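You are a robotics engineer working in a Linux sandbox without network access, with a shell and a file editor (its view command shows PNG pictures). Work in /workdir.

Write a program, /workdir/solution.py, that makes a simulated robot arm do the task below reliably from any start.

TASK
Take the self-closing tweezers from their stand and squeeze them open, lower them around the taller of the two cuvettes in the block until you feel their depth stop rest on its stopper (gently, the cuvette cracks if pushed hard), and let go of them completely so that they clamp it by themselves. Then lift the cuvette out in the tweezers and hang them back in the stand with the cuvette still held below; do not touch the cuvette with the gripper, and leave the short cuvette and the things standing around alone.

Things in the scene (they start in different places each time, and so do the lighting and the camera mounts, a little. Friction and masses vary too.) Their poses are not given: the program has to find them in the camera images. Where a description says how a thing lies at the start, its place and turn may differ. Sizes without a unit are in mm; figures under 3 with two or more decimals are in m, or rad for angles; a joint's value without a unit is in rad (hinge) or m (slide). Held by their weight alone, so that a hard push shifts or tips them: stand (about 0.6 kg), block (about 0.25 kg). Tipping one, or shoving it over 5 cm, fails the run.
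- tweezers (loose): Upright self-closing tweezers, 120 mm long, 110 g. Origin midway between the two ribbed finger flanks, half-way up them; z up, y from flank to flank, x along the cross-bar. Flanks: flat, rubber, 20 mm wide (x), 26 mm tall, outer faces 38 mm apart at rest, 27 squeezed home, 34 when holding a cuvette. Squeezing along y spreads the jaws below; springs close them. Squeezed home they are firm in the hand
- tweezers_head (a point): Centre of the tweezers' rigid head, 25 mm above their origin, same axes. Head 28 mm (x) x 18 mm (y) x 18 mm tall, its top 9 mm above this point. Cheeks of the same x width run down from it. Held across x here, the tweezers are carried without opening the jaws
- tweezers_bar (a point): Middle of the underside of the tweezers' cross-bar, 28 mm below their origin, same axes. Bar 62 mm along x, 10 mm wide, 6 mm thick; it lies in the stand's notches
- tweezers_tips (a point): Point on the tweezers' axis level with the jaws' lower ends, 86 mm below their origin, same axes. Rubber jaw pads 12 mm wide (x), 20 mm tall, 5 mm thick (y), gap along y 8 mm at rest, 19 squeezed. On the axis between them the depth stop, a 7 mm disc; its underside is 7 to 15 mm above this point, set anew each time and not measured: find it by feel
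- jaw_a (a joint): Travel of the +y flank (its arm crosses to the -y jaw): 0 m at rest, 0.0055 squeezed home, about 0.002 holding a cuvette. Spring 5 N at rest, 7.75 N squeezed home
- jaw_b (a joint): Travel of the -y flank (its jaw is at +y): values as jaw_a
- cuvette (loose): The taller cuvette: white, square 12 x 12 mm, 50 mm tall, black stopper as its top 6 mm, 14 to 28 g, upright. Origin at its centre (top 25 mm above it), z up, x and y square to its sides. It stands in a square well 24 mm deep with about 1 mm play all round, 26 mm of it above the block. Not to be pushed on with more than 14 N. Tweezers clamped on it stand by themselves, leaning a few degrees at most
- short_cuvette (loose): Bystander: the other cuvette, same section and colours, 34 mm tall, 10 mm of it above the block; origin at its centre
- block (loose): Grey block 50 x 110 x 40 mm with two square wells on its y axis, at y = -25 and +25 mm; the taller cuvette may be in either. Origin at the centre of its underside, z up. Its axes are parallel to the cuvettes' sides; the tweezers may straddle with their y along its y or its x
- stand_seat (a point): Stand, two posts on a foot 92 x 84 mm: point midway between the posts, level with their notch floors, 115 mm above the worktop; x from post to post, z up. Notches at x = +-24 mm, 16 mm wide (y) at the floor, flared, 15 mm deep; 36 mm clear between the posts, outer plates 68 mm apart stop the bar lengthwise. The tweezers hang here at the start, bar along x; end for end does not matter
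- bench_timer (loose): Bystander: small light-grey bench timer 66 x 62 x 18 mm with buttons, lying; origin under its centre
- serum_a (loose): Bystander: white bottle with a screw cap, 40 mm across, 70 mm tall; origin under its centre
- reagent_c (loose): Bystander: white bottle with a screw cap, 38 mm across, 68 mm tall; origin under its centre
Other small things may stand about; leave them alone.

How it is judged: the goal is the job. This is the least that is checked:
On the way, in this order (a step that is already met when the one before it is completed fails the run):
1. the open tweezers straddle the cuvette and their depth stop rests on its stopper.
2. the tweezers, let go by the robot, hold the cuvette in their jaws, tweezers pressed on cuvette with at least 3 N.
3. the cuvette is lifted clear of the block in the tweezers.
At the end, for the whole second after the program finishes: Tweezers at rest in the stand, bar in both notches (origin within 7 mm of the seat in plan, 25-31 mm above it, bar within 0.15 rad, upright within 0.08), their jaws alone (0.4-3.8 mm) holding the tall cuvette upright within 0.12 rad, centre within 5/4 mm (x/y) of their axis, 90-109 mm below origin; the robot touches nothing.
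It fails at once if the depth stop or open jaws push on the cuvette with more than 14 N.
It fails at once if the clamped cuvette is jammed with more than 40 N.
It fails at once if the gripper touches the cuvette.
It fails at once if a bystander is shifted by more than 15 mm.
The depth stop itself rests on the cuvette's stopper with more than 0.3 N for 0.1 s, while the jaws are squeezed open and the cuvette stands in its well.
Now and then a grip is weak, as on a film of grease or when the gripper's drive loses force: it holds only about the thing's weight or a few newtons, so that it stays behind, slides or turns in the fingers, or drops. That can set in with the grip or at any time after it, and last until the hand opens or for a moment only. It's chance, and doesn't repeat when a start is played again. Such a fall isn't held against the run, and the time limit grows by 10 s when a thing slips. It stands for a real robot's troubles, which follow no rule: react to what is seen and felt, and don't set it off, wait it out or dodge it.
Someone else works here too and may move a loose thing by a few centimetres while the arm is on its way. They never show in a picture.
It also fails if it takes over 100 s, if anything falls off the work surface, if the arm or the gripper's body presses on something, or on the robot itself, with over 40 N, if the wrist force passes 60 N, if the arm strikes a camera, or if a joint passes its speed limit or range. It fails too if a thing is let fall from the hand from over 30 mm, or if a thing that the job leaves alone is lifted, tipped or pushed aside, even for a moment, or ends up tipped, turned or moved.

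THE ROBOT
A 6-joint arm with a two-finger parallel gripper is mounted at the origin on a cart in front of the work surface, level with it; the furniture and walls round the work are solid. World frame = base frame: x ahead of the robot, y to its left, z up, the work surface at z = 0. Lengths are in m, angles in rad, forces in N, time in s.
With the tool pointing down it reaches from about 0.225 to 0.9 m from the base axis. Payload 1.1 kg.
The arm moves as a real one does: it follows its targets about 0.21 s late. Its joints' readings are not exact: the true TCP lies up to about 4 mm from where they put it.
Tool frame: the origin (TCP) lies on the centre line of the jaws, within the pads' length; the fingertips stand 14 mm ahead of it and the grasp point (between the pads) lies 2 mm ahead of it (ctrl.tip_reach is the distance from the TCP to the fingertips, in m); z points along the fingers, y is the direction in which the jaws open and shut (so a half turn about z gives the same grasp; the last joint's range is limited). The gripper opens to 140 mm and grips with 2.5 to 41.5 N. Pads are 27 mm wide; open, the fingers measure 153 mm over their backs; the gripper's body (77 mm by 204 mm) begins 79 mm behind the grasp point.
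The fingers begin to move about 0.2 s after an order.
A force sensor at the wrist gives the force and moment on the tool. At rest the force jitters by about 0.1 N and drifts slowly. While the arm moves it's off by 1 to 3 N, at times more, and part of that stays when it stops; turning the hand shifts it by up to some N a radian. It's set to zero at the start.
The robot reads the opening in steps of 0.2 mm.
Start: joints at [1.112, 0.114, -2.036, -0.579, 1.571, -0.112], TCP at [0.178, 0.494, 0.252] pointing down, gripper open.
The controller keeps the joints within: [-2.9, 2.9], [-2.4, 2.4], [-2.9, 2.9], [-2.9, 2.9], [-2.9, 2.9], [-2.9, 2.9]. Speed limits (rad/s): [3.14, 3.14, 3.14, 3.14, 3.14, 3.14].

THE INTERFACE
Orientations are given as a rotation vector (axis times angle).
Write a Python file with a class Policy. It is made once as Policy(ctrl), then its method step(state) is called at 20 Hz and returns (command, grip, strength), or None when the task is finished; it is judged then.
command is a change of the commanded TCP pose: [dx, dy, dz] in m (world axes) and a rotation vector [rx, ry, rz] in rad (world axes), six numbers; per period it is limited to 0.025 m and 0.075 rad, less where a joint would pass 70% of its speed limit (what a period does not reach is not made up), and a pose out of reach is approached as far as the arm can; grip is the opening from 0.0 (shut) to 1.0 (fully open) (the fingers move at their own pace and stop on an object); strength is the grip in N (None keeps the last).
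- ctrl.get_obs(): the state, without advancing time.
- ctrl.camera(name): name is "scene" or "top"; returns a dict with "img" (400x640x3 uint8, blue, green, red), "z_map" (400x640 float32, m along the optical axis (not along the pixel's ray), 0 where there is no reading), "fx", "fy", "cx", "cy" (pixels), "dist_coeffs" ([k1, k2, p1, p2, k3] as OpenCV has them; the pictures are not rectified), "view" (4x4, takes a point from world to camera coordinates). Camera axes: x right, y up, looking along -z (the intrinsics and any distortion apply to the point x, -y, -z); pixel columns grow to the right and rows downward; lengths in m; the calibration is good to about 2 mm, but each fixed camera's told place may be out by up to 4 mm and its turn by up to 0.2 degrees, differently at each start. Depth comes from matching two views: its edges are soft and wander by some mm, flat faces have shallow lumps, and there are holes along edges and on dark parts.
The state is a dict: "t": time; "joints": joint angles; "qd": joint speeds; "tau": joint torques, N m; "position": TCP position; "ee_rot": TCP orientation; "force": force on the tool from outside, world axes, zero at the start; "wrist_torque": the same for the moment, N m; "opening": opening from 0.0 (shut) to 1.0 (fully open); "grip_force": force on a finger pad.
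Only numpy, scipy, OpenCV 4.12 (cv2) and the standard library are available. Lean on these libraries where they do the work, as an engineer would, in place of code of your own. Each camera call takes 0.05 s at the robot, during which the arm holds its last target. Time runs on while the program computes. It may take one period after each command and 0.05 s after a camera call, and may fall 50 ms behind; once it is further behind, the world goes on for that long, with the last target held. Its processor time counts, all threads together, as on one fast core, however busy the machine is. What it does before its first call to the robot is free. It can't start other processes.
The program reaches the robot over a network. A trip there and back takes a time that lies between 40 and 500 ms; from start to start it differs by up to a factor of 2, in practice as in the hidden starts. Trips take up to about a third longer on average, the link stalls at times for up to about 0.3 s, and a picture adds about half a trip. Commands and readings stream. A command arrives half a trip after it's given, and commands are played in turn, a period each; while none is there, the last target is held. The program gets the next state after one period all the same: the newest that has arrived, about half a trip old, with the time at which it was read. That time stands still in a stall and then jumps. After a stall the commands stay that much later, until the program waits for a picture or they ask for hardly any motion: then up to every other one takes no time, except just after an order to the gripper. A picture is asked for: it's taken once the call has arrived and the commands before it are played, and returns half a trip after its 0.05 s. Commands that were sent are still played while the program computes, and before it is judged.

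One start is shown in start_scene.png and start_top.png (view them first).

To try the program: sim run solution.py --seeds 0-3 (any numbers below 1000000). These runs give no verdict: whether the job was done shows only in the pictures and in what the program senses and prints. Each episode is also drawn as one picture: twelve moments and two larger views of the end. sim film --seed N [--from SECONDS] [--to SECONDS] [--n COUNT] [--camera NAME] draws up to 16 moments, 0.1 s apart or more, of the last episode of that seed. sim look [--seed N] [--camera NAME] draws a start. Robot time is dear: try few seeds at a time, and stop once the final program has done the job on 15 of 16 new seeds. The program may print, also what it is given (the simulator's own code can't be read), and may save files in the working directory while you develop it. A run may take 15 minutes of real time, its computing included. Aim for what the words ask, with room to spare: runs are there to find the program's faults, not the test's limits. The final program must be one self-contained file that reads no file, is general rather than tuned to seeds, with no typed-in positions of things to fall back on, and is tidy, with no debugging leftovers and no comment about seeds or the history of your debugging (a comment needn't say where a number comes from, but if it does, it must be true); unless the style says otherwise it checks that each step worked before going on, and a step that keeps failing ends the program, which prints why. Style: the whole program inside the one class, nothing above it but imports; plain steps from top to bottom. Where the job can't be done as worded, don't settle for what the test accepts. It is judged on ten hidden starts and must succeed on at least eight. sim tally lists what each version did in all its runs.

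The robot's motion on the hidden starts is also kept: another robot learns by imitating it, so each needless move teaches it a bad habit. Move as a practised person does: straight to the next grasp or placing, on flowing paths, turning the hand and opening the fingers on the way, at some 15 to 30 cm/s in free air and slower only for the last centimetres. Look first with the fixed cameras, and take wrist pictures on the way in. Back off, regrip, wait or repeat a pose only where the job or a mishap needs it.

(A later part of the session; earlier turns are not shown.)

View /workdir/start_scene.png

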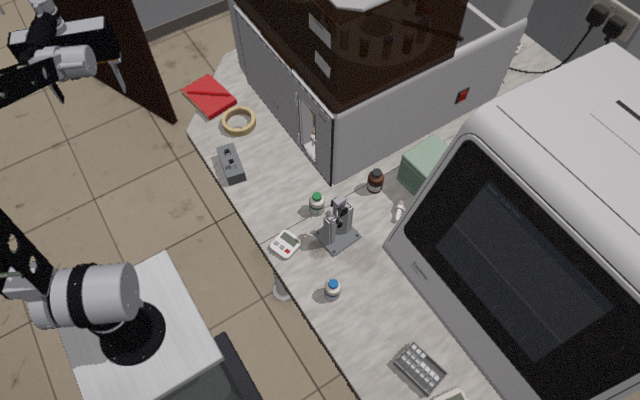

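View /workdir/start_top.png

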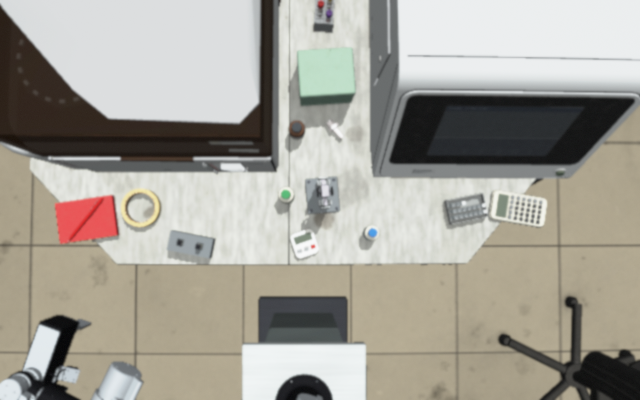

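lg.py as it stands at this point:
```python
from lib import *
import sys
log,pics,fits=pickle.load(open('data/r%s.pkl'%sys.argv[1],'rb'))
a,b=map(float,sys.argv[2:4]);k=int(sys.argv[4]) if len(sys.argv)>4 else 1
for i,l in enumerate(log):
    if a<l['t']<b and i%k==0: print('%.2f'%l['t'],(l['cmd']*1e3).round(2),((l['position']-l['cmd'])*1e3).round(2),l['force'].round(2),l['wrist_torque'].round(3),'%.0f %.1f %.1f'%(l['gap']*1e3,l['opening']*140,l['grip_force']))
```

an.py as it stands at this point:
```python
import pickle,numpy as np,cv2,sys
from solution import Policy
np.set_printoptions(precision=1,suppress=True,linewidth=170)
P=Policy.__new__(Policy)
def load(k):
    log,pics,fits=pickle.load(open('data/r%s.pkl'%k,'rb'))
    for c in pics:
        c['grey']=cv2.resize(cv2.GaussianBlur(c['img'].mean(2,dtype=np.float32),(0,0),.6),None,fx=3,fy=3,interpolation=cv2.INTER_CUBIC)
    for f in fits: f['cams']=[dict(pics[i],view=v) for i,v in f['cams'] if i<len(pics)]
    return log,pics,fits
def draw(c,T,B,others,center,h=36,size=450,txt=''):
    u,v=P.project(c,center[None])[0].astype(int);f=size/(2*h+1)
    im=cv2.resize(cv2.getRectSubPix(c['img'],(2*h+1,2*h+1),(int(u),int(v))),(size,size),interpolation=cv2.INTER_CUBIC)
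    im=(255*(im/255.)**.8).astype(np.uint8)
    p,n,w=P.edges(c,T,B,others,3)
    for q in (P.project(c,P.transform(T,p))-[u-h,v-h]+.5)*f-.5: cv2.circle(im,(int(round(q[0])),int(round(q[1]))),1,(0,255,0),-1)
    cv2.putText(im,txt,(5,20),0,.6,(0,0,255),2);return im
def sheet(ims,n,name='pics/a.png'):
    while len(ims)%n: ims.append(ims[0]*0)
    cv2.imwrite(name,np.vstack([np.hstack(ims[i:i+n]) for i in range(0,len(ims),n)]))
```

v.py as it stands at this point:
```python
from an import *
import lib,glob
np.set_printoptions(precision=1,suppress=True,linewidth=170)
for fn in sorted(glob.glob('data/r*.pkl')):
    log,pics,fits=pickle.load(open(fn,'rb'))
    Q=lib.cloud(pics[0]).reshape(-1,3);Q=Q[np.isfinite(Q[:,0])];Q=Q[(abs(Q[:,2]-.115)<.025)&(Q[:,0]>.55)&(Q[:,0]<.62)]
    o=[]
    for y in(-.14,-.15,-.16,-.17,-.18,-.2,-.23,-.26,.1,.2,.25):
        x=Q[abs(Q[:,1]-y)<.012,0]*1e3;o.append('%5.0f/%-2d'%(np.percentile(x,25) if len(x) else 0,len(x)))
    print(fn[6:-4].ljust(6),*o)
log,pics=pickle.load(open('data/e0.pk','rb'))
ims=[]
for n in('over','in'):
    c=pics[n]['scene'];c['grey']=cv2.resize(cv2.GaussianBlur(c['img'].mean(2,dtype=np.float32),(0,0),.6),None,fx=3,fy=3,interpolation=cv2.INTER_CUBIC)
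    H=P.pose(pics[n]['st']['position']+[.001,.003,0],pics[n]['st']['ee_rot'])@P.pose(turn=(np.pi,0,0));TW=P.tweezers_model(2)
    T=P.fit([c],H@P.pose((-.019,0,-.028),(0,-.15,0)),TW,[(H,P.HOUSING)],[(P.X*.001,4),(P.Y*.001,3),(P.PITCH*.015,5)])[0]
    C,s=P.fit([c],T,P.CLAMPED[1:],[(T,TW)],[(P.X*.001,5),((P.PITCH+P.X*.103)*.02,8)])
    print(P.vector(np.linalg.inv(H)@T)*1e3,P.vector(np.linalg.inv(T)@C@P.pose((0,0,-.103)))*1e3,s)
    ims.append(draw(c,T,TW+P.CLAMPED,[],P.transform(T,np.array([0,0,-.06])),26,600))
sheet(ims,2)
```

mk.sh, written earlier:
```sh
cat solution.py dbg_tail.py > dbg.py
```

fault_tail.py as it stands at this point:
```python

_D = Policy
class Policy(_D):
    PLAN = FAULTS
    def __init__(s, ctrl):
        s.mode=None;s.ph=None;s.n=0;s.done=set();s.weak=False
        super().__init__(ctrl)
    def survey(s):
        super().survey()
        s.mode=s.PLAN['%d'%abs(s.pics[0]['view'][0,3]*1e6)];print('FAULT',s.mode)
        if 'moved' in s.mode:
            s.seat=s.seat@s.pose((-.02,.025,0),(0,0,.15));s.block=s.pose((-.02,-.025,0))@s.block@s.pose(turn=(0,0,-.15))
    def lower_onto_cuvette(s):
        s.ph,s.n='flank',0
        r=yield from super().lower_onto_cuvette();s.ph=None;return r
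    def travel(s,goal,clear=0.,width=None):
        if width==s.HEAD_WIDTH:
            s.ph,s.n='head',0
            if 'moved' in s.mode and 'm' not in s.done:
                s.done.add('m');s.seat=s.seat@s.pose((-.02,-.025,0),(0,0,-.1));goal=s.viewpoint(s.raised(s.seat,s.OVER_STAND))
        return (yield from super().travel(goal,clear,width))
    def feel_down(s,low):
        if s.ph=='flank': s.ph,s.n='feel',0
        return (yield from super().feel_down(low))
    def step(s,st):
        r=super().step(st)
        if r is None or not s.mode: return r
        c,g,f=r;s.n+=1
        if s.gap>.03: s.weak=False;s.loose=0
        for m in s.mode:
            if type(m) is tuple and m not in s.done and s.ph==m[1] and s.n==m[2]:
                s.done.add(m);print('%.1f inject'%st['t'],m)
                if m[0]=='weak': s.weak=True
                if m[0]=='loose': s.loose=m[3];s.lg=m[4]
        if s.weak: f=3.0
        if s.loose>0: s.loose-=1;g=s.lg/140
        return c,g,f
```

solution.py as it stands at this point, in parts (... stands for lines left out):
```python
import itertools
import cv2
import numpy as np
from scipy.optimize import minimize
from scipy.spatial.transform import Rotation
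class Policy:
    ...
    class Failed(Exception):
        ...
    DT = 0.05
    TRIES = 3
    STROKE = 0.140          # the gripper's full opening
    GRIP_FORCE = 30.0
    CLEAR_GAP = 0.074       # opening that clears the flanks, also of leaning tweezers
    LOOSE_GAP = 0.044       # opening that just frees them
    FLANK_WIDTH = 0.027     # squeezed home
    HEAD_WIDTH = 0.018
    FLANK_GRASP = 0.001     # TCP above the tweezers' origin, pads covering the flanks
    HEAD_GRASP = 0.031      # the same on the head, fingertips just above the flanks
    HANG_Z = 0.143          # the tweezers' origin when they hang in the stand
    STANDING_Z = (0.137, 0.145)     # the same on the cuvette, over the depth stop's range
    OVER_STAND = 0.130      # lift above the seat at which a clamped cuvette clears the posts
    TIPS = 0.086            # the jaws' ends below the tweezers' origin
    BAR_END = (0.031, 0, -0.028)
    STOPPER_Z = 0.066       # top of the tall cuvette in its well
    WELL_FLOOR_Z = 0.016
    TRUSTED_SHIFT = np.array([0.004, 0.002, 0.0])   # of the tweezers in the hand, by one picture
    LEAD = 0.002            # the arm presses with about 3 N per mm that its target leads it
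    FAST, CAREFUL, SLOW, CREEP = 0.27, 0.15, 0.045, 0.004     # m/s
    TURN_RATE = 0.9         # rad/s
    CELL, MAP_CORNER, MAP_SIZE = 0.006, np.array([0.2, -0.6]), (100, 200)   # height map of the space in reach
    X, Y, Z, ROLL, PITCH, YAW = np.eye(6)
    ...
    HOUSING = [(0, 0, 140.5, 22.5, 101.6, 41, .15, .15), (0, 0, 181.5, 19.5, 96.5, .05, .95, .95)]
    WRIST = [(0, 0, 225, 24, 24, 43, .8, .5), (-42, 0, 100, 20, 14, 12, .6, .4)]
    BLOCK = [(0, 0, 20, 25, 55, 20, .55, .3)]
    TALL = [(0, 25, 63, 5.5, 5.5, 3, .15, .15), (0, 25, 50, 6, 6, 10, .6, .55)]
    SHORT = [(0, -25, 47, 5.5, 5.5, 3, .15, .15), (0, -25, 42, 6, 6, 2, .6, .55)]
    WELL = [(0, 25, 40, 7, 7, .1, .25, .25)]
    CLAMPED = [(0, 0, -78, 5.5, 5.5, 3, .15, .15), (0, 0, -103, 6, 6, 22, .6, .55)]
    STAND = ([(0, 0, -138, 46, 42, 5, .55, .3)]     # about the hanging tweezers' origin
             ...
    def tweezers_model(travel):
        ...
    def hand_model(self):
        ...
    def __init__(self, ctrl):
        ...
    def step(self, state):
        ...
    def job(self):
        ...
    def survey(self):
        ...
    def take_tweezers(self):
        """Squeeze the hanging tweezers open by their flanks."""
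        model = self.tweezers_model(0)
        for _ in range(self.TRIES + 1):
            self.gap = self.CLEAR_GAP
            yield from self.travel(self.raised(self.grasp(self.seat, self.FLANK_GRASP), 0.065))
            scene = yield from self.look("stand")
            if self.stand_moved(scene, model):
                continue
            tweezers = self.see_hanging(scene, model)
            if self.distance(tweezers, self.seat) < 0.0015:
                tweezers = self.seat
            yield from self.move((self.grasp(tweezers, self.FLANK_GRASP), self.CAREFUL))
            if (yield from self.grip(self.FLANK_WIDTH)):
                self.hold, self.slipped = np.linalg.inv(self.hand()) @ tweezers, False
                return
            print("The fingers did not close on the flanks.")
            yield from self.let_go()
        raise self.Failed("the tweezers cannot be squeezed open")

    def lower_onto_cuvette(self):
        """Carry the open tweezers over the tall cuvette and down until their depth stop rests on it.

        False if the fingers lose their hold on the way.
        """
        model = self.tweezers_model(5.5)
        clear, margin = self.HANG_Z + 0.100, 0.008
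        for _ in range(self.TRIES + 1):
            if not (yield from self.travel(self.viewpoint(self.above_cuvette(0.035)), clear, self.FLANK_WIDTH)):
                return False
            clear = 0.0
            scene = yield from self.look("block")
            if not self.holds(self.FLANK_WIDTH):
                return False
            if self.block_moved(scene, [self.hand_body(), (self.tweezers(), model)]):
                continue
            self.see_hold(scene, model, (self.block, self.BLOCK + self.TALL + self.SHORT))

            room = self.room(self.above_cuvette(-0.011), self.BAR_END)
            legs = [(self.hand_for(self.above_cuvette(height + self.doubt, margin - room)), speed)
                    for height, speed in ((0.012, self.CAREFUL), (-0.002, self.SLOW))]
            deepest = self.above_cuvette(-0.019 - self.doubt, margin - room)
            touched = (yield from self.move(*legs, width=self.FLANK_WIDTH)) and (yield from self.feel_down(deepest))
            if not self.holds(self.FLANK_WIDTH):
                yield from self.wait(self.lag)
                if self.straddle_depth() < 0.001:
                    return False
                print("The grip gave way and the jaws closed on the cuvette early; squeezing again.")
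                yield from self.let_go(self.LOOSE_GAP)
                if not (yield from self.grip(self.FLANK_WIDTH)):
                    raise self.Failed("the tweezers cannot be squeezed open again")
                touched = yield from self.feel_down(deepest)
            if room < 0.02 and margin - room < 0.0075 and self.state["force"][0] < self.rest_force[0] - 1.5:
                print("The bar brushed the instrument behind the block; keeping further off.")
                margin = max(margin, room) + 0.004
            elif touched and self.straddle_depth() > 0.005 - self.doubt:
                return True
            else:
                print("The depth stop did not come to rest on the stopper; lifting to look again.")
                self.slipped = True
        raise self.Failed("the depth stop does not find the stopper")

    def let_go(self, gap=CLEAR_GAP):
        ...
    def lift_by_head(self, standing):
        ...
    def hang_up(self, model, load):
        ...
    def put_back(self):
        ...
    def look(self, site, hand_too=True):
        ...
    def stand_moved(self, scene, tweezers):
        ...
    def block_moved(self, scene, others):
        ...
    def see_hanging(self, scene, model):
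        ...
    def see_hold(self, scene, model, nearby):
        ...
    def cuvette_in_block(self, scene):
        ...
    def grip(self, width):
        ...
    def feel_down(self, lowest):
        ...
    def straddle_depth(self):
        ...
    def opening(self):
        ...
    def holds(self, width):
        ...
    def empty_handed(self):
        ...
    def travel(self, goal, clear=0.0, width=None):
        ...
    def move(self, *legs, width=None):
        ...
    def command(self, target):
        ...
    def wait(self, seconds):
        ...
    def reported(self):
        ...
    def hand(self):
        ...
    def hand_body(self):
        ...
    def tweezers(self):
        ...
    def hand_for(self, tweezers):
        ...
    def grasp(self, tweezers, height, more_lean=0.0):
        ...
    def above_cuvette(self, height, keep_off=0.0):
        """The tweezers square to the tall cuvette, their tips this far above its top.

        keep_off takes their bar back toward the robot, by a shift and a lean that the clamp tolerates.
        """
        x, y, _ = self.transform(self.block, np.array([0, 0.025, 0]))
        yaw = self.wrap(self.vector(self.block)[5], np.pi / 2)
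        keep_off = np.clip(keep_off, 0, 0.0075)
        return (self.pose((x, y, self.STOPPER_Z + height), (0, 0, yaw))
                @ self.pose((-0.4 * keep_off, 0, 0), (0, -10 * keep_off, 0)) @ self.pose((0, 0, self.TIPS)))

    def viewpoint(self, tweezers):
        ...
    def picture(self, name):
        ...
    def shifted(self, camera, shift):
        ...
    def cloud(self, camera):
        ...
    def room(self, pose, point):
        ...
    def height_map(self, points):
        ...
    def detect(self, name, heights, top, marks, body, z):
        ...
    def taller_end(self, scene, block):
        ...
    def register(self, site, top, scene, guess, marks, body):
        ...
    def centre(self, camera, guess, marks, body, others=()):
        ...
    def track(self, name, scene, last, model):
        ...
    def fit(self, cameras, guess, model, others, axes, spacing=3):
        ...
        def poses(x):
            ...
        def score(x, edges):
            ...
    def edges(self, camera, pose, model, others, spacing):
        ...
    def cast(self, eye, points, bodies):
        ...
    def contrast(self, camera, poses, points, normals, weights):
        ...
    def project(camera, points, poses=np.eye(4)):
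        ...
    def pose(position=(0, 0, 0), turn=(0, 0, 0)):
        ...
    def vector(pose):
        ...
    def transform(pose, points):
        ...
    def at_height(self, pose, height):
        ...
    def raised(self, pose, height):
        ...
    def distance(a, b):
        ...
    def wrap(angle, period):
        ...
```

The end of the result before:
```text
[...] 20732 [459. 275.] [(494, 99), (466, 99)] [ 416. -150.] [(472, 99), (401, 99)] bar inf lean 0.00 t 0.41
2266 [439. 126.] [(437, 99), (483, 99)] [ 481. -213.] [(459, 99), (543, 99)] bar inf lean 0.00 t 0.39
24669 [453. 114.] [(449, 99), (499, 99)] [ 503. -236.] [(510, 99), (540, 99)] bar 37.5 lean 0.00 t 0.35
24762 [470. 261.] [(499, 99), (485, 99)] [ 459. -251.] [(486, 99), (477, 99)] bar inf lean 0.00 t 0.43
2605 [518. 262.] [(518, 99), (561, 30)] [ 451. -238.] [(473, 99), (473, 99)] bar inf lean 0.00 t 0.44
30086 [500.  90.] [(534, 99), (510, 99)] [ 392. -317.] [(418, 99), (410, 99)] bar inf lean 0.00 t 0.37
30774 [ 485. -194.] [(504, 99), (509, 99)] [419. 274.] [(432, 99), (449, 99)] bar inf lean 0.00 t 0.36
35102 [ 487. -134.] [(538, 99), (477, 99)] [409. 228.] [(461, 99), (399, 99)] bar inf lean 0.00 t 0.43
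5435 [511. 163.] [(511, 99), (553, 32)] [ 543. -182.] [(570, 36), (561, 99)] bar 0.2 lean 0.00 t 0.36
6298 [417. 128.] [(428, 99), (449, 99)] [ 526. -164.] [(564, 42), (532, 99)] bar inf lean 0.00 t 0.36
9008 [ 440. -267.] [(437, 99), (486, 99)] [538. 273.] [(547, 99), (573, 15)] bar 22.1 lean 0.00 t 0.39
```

```bash
cd /workdir; python3 - <<'E'
s=open('solution.py').read()
def rep(a,b):
    global s
    assert a in s,a
    s=s.replace(a,b)
rep('clear, margin = self.HANG_Z + 0.100, 0.008','clear, brushes = self.HANG_Z + 0.100, 0')
rep('''self.BAR_END)
''','''self.BAR_END)
            keep_off = min(np.clip(0.005 - room, 0, 0.007) + 0.003 * brushes, 0.010)
''')
rep(', margin - room)',', keep_off)')
rep('room < 0.02 and margin - room < 0.0075 and','room < 0.02 and')
rep('margin = max(margin, room) + 0.004','brushes += 1')
rep('''        keep_off = np.clip(keep_off, 0, 0.0075)
''','')
open('solution.py','w').write(s)
t=open('fault_tail.py').read()
t=t.replace("        if 'moved' in s.mode:\n            s.seat","        if 'lean' in s.mode: s.lean_back=.25\n        if 'moved' in s.mode:\n            s.seat",1)
open('fault_tail.py','w').write(t)
E
sh mk.sh; (cat dbg.py; echo "FAULTS={'9008':['lean'],'5435':[],'20459':[]}"; cat fault_tail.py) > flt.py; sim run flt.py --seeds 123,203,205 | grep -v -e drawn -e genexpr; python3 lg.py 20459 11.5 17.5 4
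```

```text
seed 123: ran (32.52 s, 0.99 s of it while the program computed)
  peaks (forces smoothed over 0.04 s; joint_speed as a share of its limit): {'wrist_N': 5.68, 'joint_speed': 0.27}
  printed:
    0.0 survey [440.4 -267.0 143.0 | 0.000 0.000 -0.246] [534.8 247.9 0.0 | 0.000 0.000 -0.130] (4.6 5.0 0.0) (2.6 3.9 0.0) 0.6459 0 0.02209
    FAULT ['lean']
    5.9 track stand (4.7 4.1 1.4) 0.1101 0.1104 [-0.4 -0.4 0.0 | 0.000 0.000 -0.004]
    5.9 see_hanging 0.3076 [0.6 -2.9 0.0 | 0.000 0.000 0.000]
    12.5 track block (3.8 5.1 1.4) 0.4549 0.4549 [-0.4 -0.7 0.0 | 0.000 0.000 -0.005]
    12.5 see_hold 0.4273 [-1.6 2.3 0.0 | 0.000 0.000 0.000]
    12.5 see_hold 0.4268 [-0.9 -0.0 2.7 | -0.000 0.021 0.000]
    17.0 feel 1 143.4 6.439 0.2317
    19.3 lift_by_head 0.4352 [0.9 2.3 0.0 | -0.018 0.007 0.000]
    24.6 track stand (4.3 4.9 1.4) 0.2159 0.2148 [-0.6 0.1 0.0 | 0.000 0.000 0.004]
    24.6 see_hold 0.3454 [0.5 -0.6 -0.0 | -0.000 -0.000 0.000]
    24.6 see_hold 0.3281 [1.9 0.0 -2.5 | -0.000 0.014 0.000]
    29.4 feel 1 142.5 3.029 0.4977
    31.1 see_hanging 0.3438 [1.0 -2.9 0.0 | 0.000 0.000 0.000]
    Done: the tweezers hang in the stand and hold the tall cuvette.
    key 9008
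seed 203: ran (30.1 s, 1.18 s of it while the program computed)
  peaks (forces smoothed over 0.04 s; joint_speed as a share of its limit): {'wrist_N': 6.03, 'joint_speed': 0.23}
  printed:
    0.0 survey [510.7 163.0 143.0 | 0.000 0.000 -0.212] [542.0 -156.9 0.0 | -0.000 -0.000 -3.096] (-7.1 6.1 0.0) (-6.1 6.5 0.0) 0.5875 0 0.0002103
    FAULT []
    4.5 track stand (0.1 6.3 -1.8) 0.2722 0.2724 [0.2 0.4 0.0 | 0.000 0.000 0.009]
    4.5 see_hanging 0.3704 [0.2 -0.0 0.0 | 0.000 0.000 -0.000]
    10.3 track block (0.9 5.5 -1.8) 0.3207 0.3207 [0.2 0.1 0.0 | 0.000 0.000 -0.011]
    10.3 see_hold 0.3421 [0.9 -0.6 -0.0 | 0.000 0.000 0.000]
    10.3 see_hold 0.3454 [1.6 0.0 -1.9 | 0.000 0.001 -0.000]
    14.5 feel 1 143.3 6.484 -0.03077
    16.7 lift_by_head 0.2321 [-12.1 -0.6 0.0 | 0.005 -0.095 0.000]
    22.5 track stand (-0.6 4.5 -1.8) 0.241 0.2405 [0.2 0.3 0.0 | 0.000 0.000 0.008]
    22.5 see_hold 0.37 [-1.1 2.8 0.0 | 0.000 0.000 0.000]
    22.5 see_hold 0.4093 [-2.4 0.0 3.7 | -0.000 -0.029 0.000]
    27.1 feel 1 142.9 7.466 0.5001
    28.7 see_hanging 0.3658 [0.1 -0.5 0.0 | 0.000 0.000 -0.000]
    Done: the tweezers hang in the stand and hold the tall cuvette.
    key 5435
seed 205: ran (31.51 s, 1.16 s of it while the program computed)
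  peaks (forces smoothed over 0.04 s; joint_speed as a share of its limit): {'wrist_N': 6.95, 'joint_speed': 0.2}
  printed:
    0.0 survey [460.0 206.9 143.0 | 0.000 0.000 -0.237] [546.4 -186.2 0.0 | 0.000 0.000 3.032] (0.1 -2.1 0.0) (-1.0 -1.4 0.0) 0.625 0 -0.006019
    FAULT []
    4.5 track stand (-0.5 1.0 1.9) 0.1646 0.1651 [0.8 1.3 0.0 | 0.000 0.000 0.007]
    4.5 see_hanging 0.2855 [0.1 0.4 0.0 | 0.000 0.000 -0.000]
    10.8 track block (0.2 0.4 1.9) 0.3425 0.3425 [0.4 0.5 0.0 | 0.000 0.000 -0.000]
    10.8 see_hold 0.3461 [-0.6 -0.5 0.0 | -0.000 0.000 -0.000]
    10.8 see_hold 0.3457 [-0.1 0.0 -1.7 | -0.000 -0.004 -0.000]
    15.4 feel 1 141.7 6.796 -0.3435
    17.6 lift_by_head 0.3496 [-12.2 -0.6 0.0 | 0.005 -0.097 0.000]
    23.9 track stand (-0.6 -0.7 1.9) 0.1225 0.1224 [1.2 1.2 0.0 | 0.000 0.000 -0.001]
    23.9 see_hold 0.2833 [0.8 3.0 0.0 | 0.000 -0.000 0.000]
    23.9 see_hold 0.3013 [-1.1 0.0 4.9 | -0.000 -0.027 0.000]
    28.4 feel 1 142.9 8.208 0.4481
    30.1 see_hanging 0.3016 [-0.7 0.9 0.0 | 0.000 0.000 -0.000]
    Done: the tweezers hang in the stand and hold the tall cuvette.
    key 20459
3 run
11.57 [ 535.4  -210.03  150.86] [ 6.88 -1.58 28.9 ] [-0.5  -0.34 -1.33] [0.012 0.024 0.025] 0 26.6 30.0
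11.80 [ 535.4  -210.03  149.33] [ 1.48 -0.38 13.77] [-0.28  0.56 -1.33] [0.01  0.073 0.   ] 0 26.6 30.0
11.99 [ 535.4  -210.03  149.31] [ 0.06 -0.05  4.52] [ 0.02 -0.29 -0.79] [0.009 0.071 0.011] 0 26.6 30.0
12.18 [ 535.4  -210.03  148.91] [ 0.12 -0.05  1.5 ] [-0.14 -0.1  -0.98] [-0.003  0.057  0.013] 0 26.6 30.0
12.37 [ 535.4  -210.03  148.11] [ 0.14 -0.05  1.62] [-0.19 -0.28 -0.91] [-0.003  0.074  0.011] 0 26.6 30.0
12.59 [ 535.4  -210.03  147.31] [ 0.08 -0.03  1.97] [-0.1  -0.21 -1.61] [-0.013  0.06  -0.004] 0 26.6 30.0
12.78 [ 535.4  -210.03  146.59] [ 0.01 -0.01  1.89] [ 0.04  0.01 -0.61] [0.019 0.055 0.008] 0 26.6 30.0
12.99 [ 535.4  -210.03  145.79] [-0.01 -0.    1.84] [-0.11  0.12 -1.  ] [0.003 0.06  0.02 ] 0 26.6 30.0
13.19 [ 535.4  -210.03  144.99] [-0.01 -0.01  1.91] [ 0.05 -0.39 -1.04] [-0.001  0.063  0.01 ] 0 26.6 30.0
13.39 [ 535.4  -210.03  144.19] [-0.01 -0.    1.92] [-0.06 -0.07 -0.72] [0.001 0.075 0.005] 0 26.6 30.0
13.59 [ 535.4  -210.03  143.39] [-0.01 -0.    1.92] [-0.18 -0.11 -0.78] [-0.005  0.069  0.013] 0 26.6 30.0
13.79 [ 535.4  -210.03  142.61] [-0.01 -0.    1.9 ] [ 0.07 -0.27 -0.74] [-0.     0.068  0.009] 0 26.6 30.0
13.98 [ 535.4  -210.03  141.81] [-0.02 -0.01  1.93] [-0.4  -0.72 -0.61] [-0.001  0.072  0.005] 0 26.6 30.0
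14.19 [ 535.4  -210.03  141.01] [-0.01 -0.    1.93] [-0.21 -0.54 -1.06] [-0.016  0.064  0.034] 0 26.6 30.0
14.39 [ 535.4  -210.03  140.23] [-0.01 -0.    1.94] [-0.33 -0.44 -1.2 ] [-0.001  0.058  0.01 ] 0 26.6 30.0
14.59 [ 535.4  -210.03  139.46] [-0.01 -0.01  1.9 ] [ 0.18 -0.54 -0.82] [0.002 0.075 0.023] 0 26.6 30.0
14.79 [ 535.4  -210.03  142.29] [ 0.44 -0.25 -1.05] [-0.77 -0.26  2.41] [0.039 0.153 0.018] 0 26.6 30.0
14.99 [ 535.4  -210.03  141.29] [ 0.9  -0.49 -0.16] [-1.33 -0.14  5.87] [0.047 0.203 0.021] 0 26.6 30.0
15.20 [ 535.4  -210.03  141.29] [ 0.25 -0.15 -0.14] [-1.05 -0.35  3.43] [0.037 0.141 0.029] 0 26.6 30.0
15.38 [ 535.4  -210.03  141.29] [-0.17  0.08 -0.08] [-0.18 -0.18  1.68] [-0.013  0.054  0.009] 0 26.6 30.0
15.59 [ 535.4  -210.03  141.29] [-0.16  0.08 -0.08] [-0.39 -0.29  1.7 ] [-0.003  0.058  0.018] 30 26.6 30.0
15.79 [ 535.4  -210.03  141.29] [-0.14  0.06 -0.06] [-0.32 -0.04  1.17] [-0.019  0.056  0.013] 35 26.6 30.0
16.00 [ 535.4  -210.03  141.29] [-0.13  0.06 -0.05] [-0.41 -0.58  0.86] [0.015 0.052 0.006] 40 27.7 7.6
16.18 [ 535.4  -210.03  141.29] [-0.12  0.05 -0.05] [-0.24 -0.27  1.15] [0.003 0.064 0.01 ] 74 31.9 6.6
16.38 [ 535.35 -210.03  141.76] [-0.23  0.18 -0.68] [-0.25  0.01  0.4 ] [0.011 0.071 0.014] 74 36.7 0.0
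16.59 [ 534.36 -210.07  151.66] [  0.76   0.22 -10.58] [-0.45 -0.17  0.25] [0.01  0.061 0.015] 74 53.3 0.0
16.80 [ 532.78 -210.13  167.38] [  2.34   0.28 -26.3 ] [-0.41 -0.16  0.09] [0.011 0.048 0.008] 74 73.5 0.0
16.98 [ 532.44 -210.14  170.71] [  1.6    0.7  -27.92] [-0.4  -0.47 -0.61] [-0.013  0.056  0.004] 74 74.1 0.0
17.18 [ 532.44 -210.14  170.71] [  1.16   0.26 -14.01] [-0.51  0.69  0.41] [0.003 0.049 0.007] 74 74.1 0.0
```

```bash
cd /workdir; cat > v.py <<'E'
from an import *
ims=[]
for k in('5435','20459'):
    log,pics,fits=load(k)
    f=[f for f in fits if f['by']=='see_hold'][-1];c=f['cams'][0];TW=P.tweezers_model(2)
    T=P.fit([c],f['res'][0],TW,f['others']+[(f['res'][0],P.CLAMPED)],[(P.X*.001,2),(P.Y*.001,2),(P.PITCH*.01,3)])[0]
    C,s=P.fit([c],T,P.CLAMPED[1:],[(T,TW)],[(P.X*.001,5),((P.PITCH+P.X*.103)*.02,8)])
    print(P.vector(np.linalg.inv(T)@C@P.pose((0,0,-.1)))*1e3,s)
    ims.append(draw(c,T,TW+P.CLAMPED,f['others'],P.transform(T,np.array([0,0,-.07])),24,450,k))
    f=[f for f in fits if f['by']=='centre'][-1];T=f['res'][0]
    ims.append(draw(f['cams'][0],T,TW+P.CLAMPED,f['others'],P.transform(T,np.array([0,0,-.07])),24,450,k))
sheet(ims,4)
E
python3 v.py; python3 - <<'E'
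s=open('/workdir/solution.py').read()
a='''            if self.distance(tweezers, self.seat) < 0.0015:
                tweezers = self.seat
'''
assert a in s
s=s.replace(a,'''            if self.hold is None:       # as yet untouched, they hang where the survey saw them best
                tweezers = self.seat
''')
open('/workdir/solution.py','w').write(s)
E
sed -n 100,215p solution.py; awk 'length>120' solution.py
```

View /workdir/pics/a.png

```text
[   0.3    0.  -100.     0.     2.5    0. ] 0.37943122014329267
[   2.    -0.  -100.    -0.     0.4    0. ] 0.36770097985828804
        except StopIteration:
            return None
        except self.Failed as why:
            print("Stopped:", why)
            return None
        return command, self.gap / self.STROKE, self.GRIP_FORCE

    # ---------------------------------------------------------------- the job

    def job(self):
        self.survey()
        for _ in range(self.TRIES):
            yield from self.take_tweezers()
            if not (yield from self.lower_onto_cuvette()):
                yield from self.put_back()
                continue
            standing = self.tweezers()
            yield from self.let_go()
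            yield from self.lift_by_head(standing)
            scene = yield from self.hang_up(self.tweezers_model(2), self.CLAMPED)
            if not self.cuvette_in_block(scene):
                print("Done: the tweezers hang in the stand and hold the tall cuvette.")
                return
            print("The cuvette stayed in the block.")
        raise self.Failed("the tweezers keep coming back without the cuvette")

    def survey(self):
        """Find the stand and the block while the arm hides nothing."""
        start = self.ctrl.get_obs()["t"]
        top, scene = self.picture("top"), self.picture("scene")
        self.lag = 0.3 + (self.ctrl.get_obs()["t"] - start) / 2
        self.scene_eye = np.linalg.inv(scene["view"])[:3, 3]
        points = self.cloud(top)
        heights = self.height_map(points)

        tweezers = self.tweezers_model(0)
        seat = self.detect("stand", heights, top, tweezers, self.STAND, self.HANG_Z)
        self.seat = self.register("stand", top, scene, seat, tweezers, self.STAND)

        block = self.detect("block", heights, top, self.TALL + self.SHORT, self.BLOCK, 0.0)
        block = self.taller_end(scene, block)
        self.block = self.register("block", top, scene, block, self.TALL + self.SHORT, self.BLOCK)

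        # The hand leans back on the tweezers if a corner of its housing would come near an instrument.
        points = np.vstack([points, self.cloud(self.shifted(scene, self.scene_shift["block"]))])
        self.surroundings = points[(points[:, 2] > 0.09) & (points[:, 2] < 0.3)]
        room = min(self.room(tweezers, (0.0225, y, 0.1))
                   for tweezers in (self.seat, self.above_cuvette(-0.015)) for y in (-0.1, 0.1))
        self.lean_back = np.clip((0.012 - room) / 0.1, 0, 0.3)

    def take_tweezers(self):
        """Squeeze the hanging tweezers open by their flanks."""
        model = self.tweezers_model(0)
        for _ in range(self.TRIES + 1):
            self.gap = self.CLEAR_GAP
            yield from self.travel(self.raised(self.grasp(self.seat, self.FLANK_GRASP), 0.065))
            scene = yield from self.look("stand")
            if self.stand_moved(scene, model):
                continue
            tweezers = self.see_hanging(scene, model)
            if self.hold is None:       # as yet untouched, they hang where the survey saw them best
                tweezers = self.seat
            yield from self.move((self.grasp(tweezers, self.FLANK_GRASP), self.CAREFUL))
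            if (yield from self.grip(self.FLANK_WIDTH)):
                self.hold, self.slipped = np.linalg.inv(self.hand()) @ tweezers, False
                return
            print("The fingers did not close on the flanks.")
            yield from self.let_go()
        raise self.Failed("the tweezers cannot be squeezed open")

    def lower_onto_cuvette(self):
        """Carry the open tweezers over the tall cuvette and down until their depth stop rests on it.

        False if the fingers lose their hold on the way.
        """
        model = self.tweezers_model(5.5)
        clear, brushes = self.HANG_Z + 0.100, 0
        for _ in range(self.TRIES + 1):
            if not (yield from self.travel(self.viewpoint(self.above_cuvette(0.035)), clear, self.FLANK_WIDTH)):
                return False
            clear = 0.0
            scene = yield from self.look("block")
            if not self.holds(self.FLANK_WIDTH):
                return False
            if self.block_moved(scene, [self.hand_body(), (self.tweezers(), model)]):
                continue
            self.see_hold(scene, model, (self.block, self.BLOCK + self.TALL + self.SHORT))

            room = self.room(self.above_cuvette(-0.011), self.BAR_END)
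            keep_off = min(np.clip(0.005 - room, 0, 0.007) + 0.003 * brushes, 0.010)
            legs = [(self.hand_for(self.above_cuvette(height + self.doubt, keep_off)), speed)
                    for height, speed in ((0.012, self.CAREFUL), (-0.002, self.SLOW))]
            deepest = self.above_cuvette(-0.019 - self.doubt, keep_off)
            touched = (yield from self.move(*legs, width=self.FLANK_WIDTH)) and (yield from self.feel_down(deepest))
            if not self.holds(self.FLANK_WIDTH):
                yield from self.wait(self.lag)
                if self.straddle_depth() < 0.001:
                    return False
                print("The grip gave way and the jaws closed on the cuvette early; squeezing again.")
                yield from self.let_go(self.LOOSE_GAP)
                if not (yield from self.grip(self.FLANK_WIDTH)):
                    raise self.Failed("the tweezers cannot be squeezed open again")
                touched = yield from self.feel_down(deepest)
            if room < 0.02 and self.state["force"][0] < self.rest_force[0] - 1.5:
                print("The bar brushed the instrument behind the block; keeping further off.")
                brushes += 1
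            elif touched and self.straddle_depth() > 0.005 - self.doubt:
                return True
            else:
                print("The depth stop did not come to rest on the stopper; lifting to look again.")
                self.slipped = True
        raise self.Failed("the depth stop does not find the stopper")

    def let_go(self, gap=CLEAR_GAP):
        """Open slowly until the flanks are free, so that the tweezers get no knock, then on to gap."""
        for self.gap in np.arange(self.opening(), 0.040, 0.0012):
```

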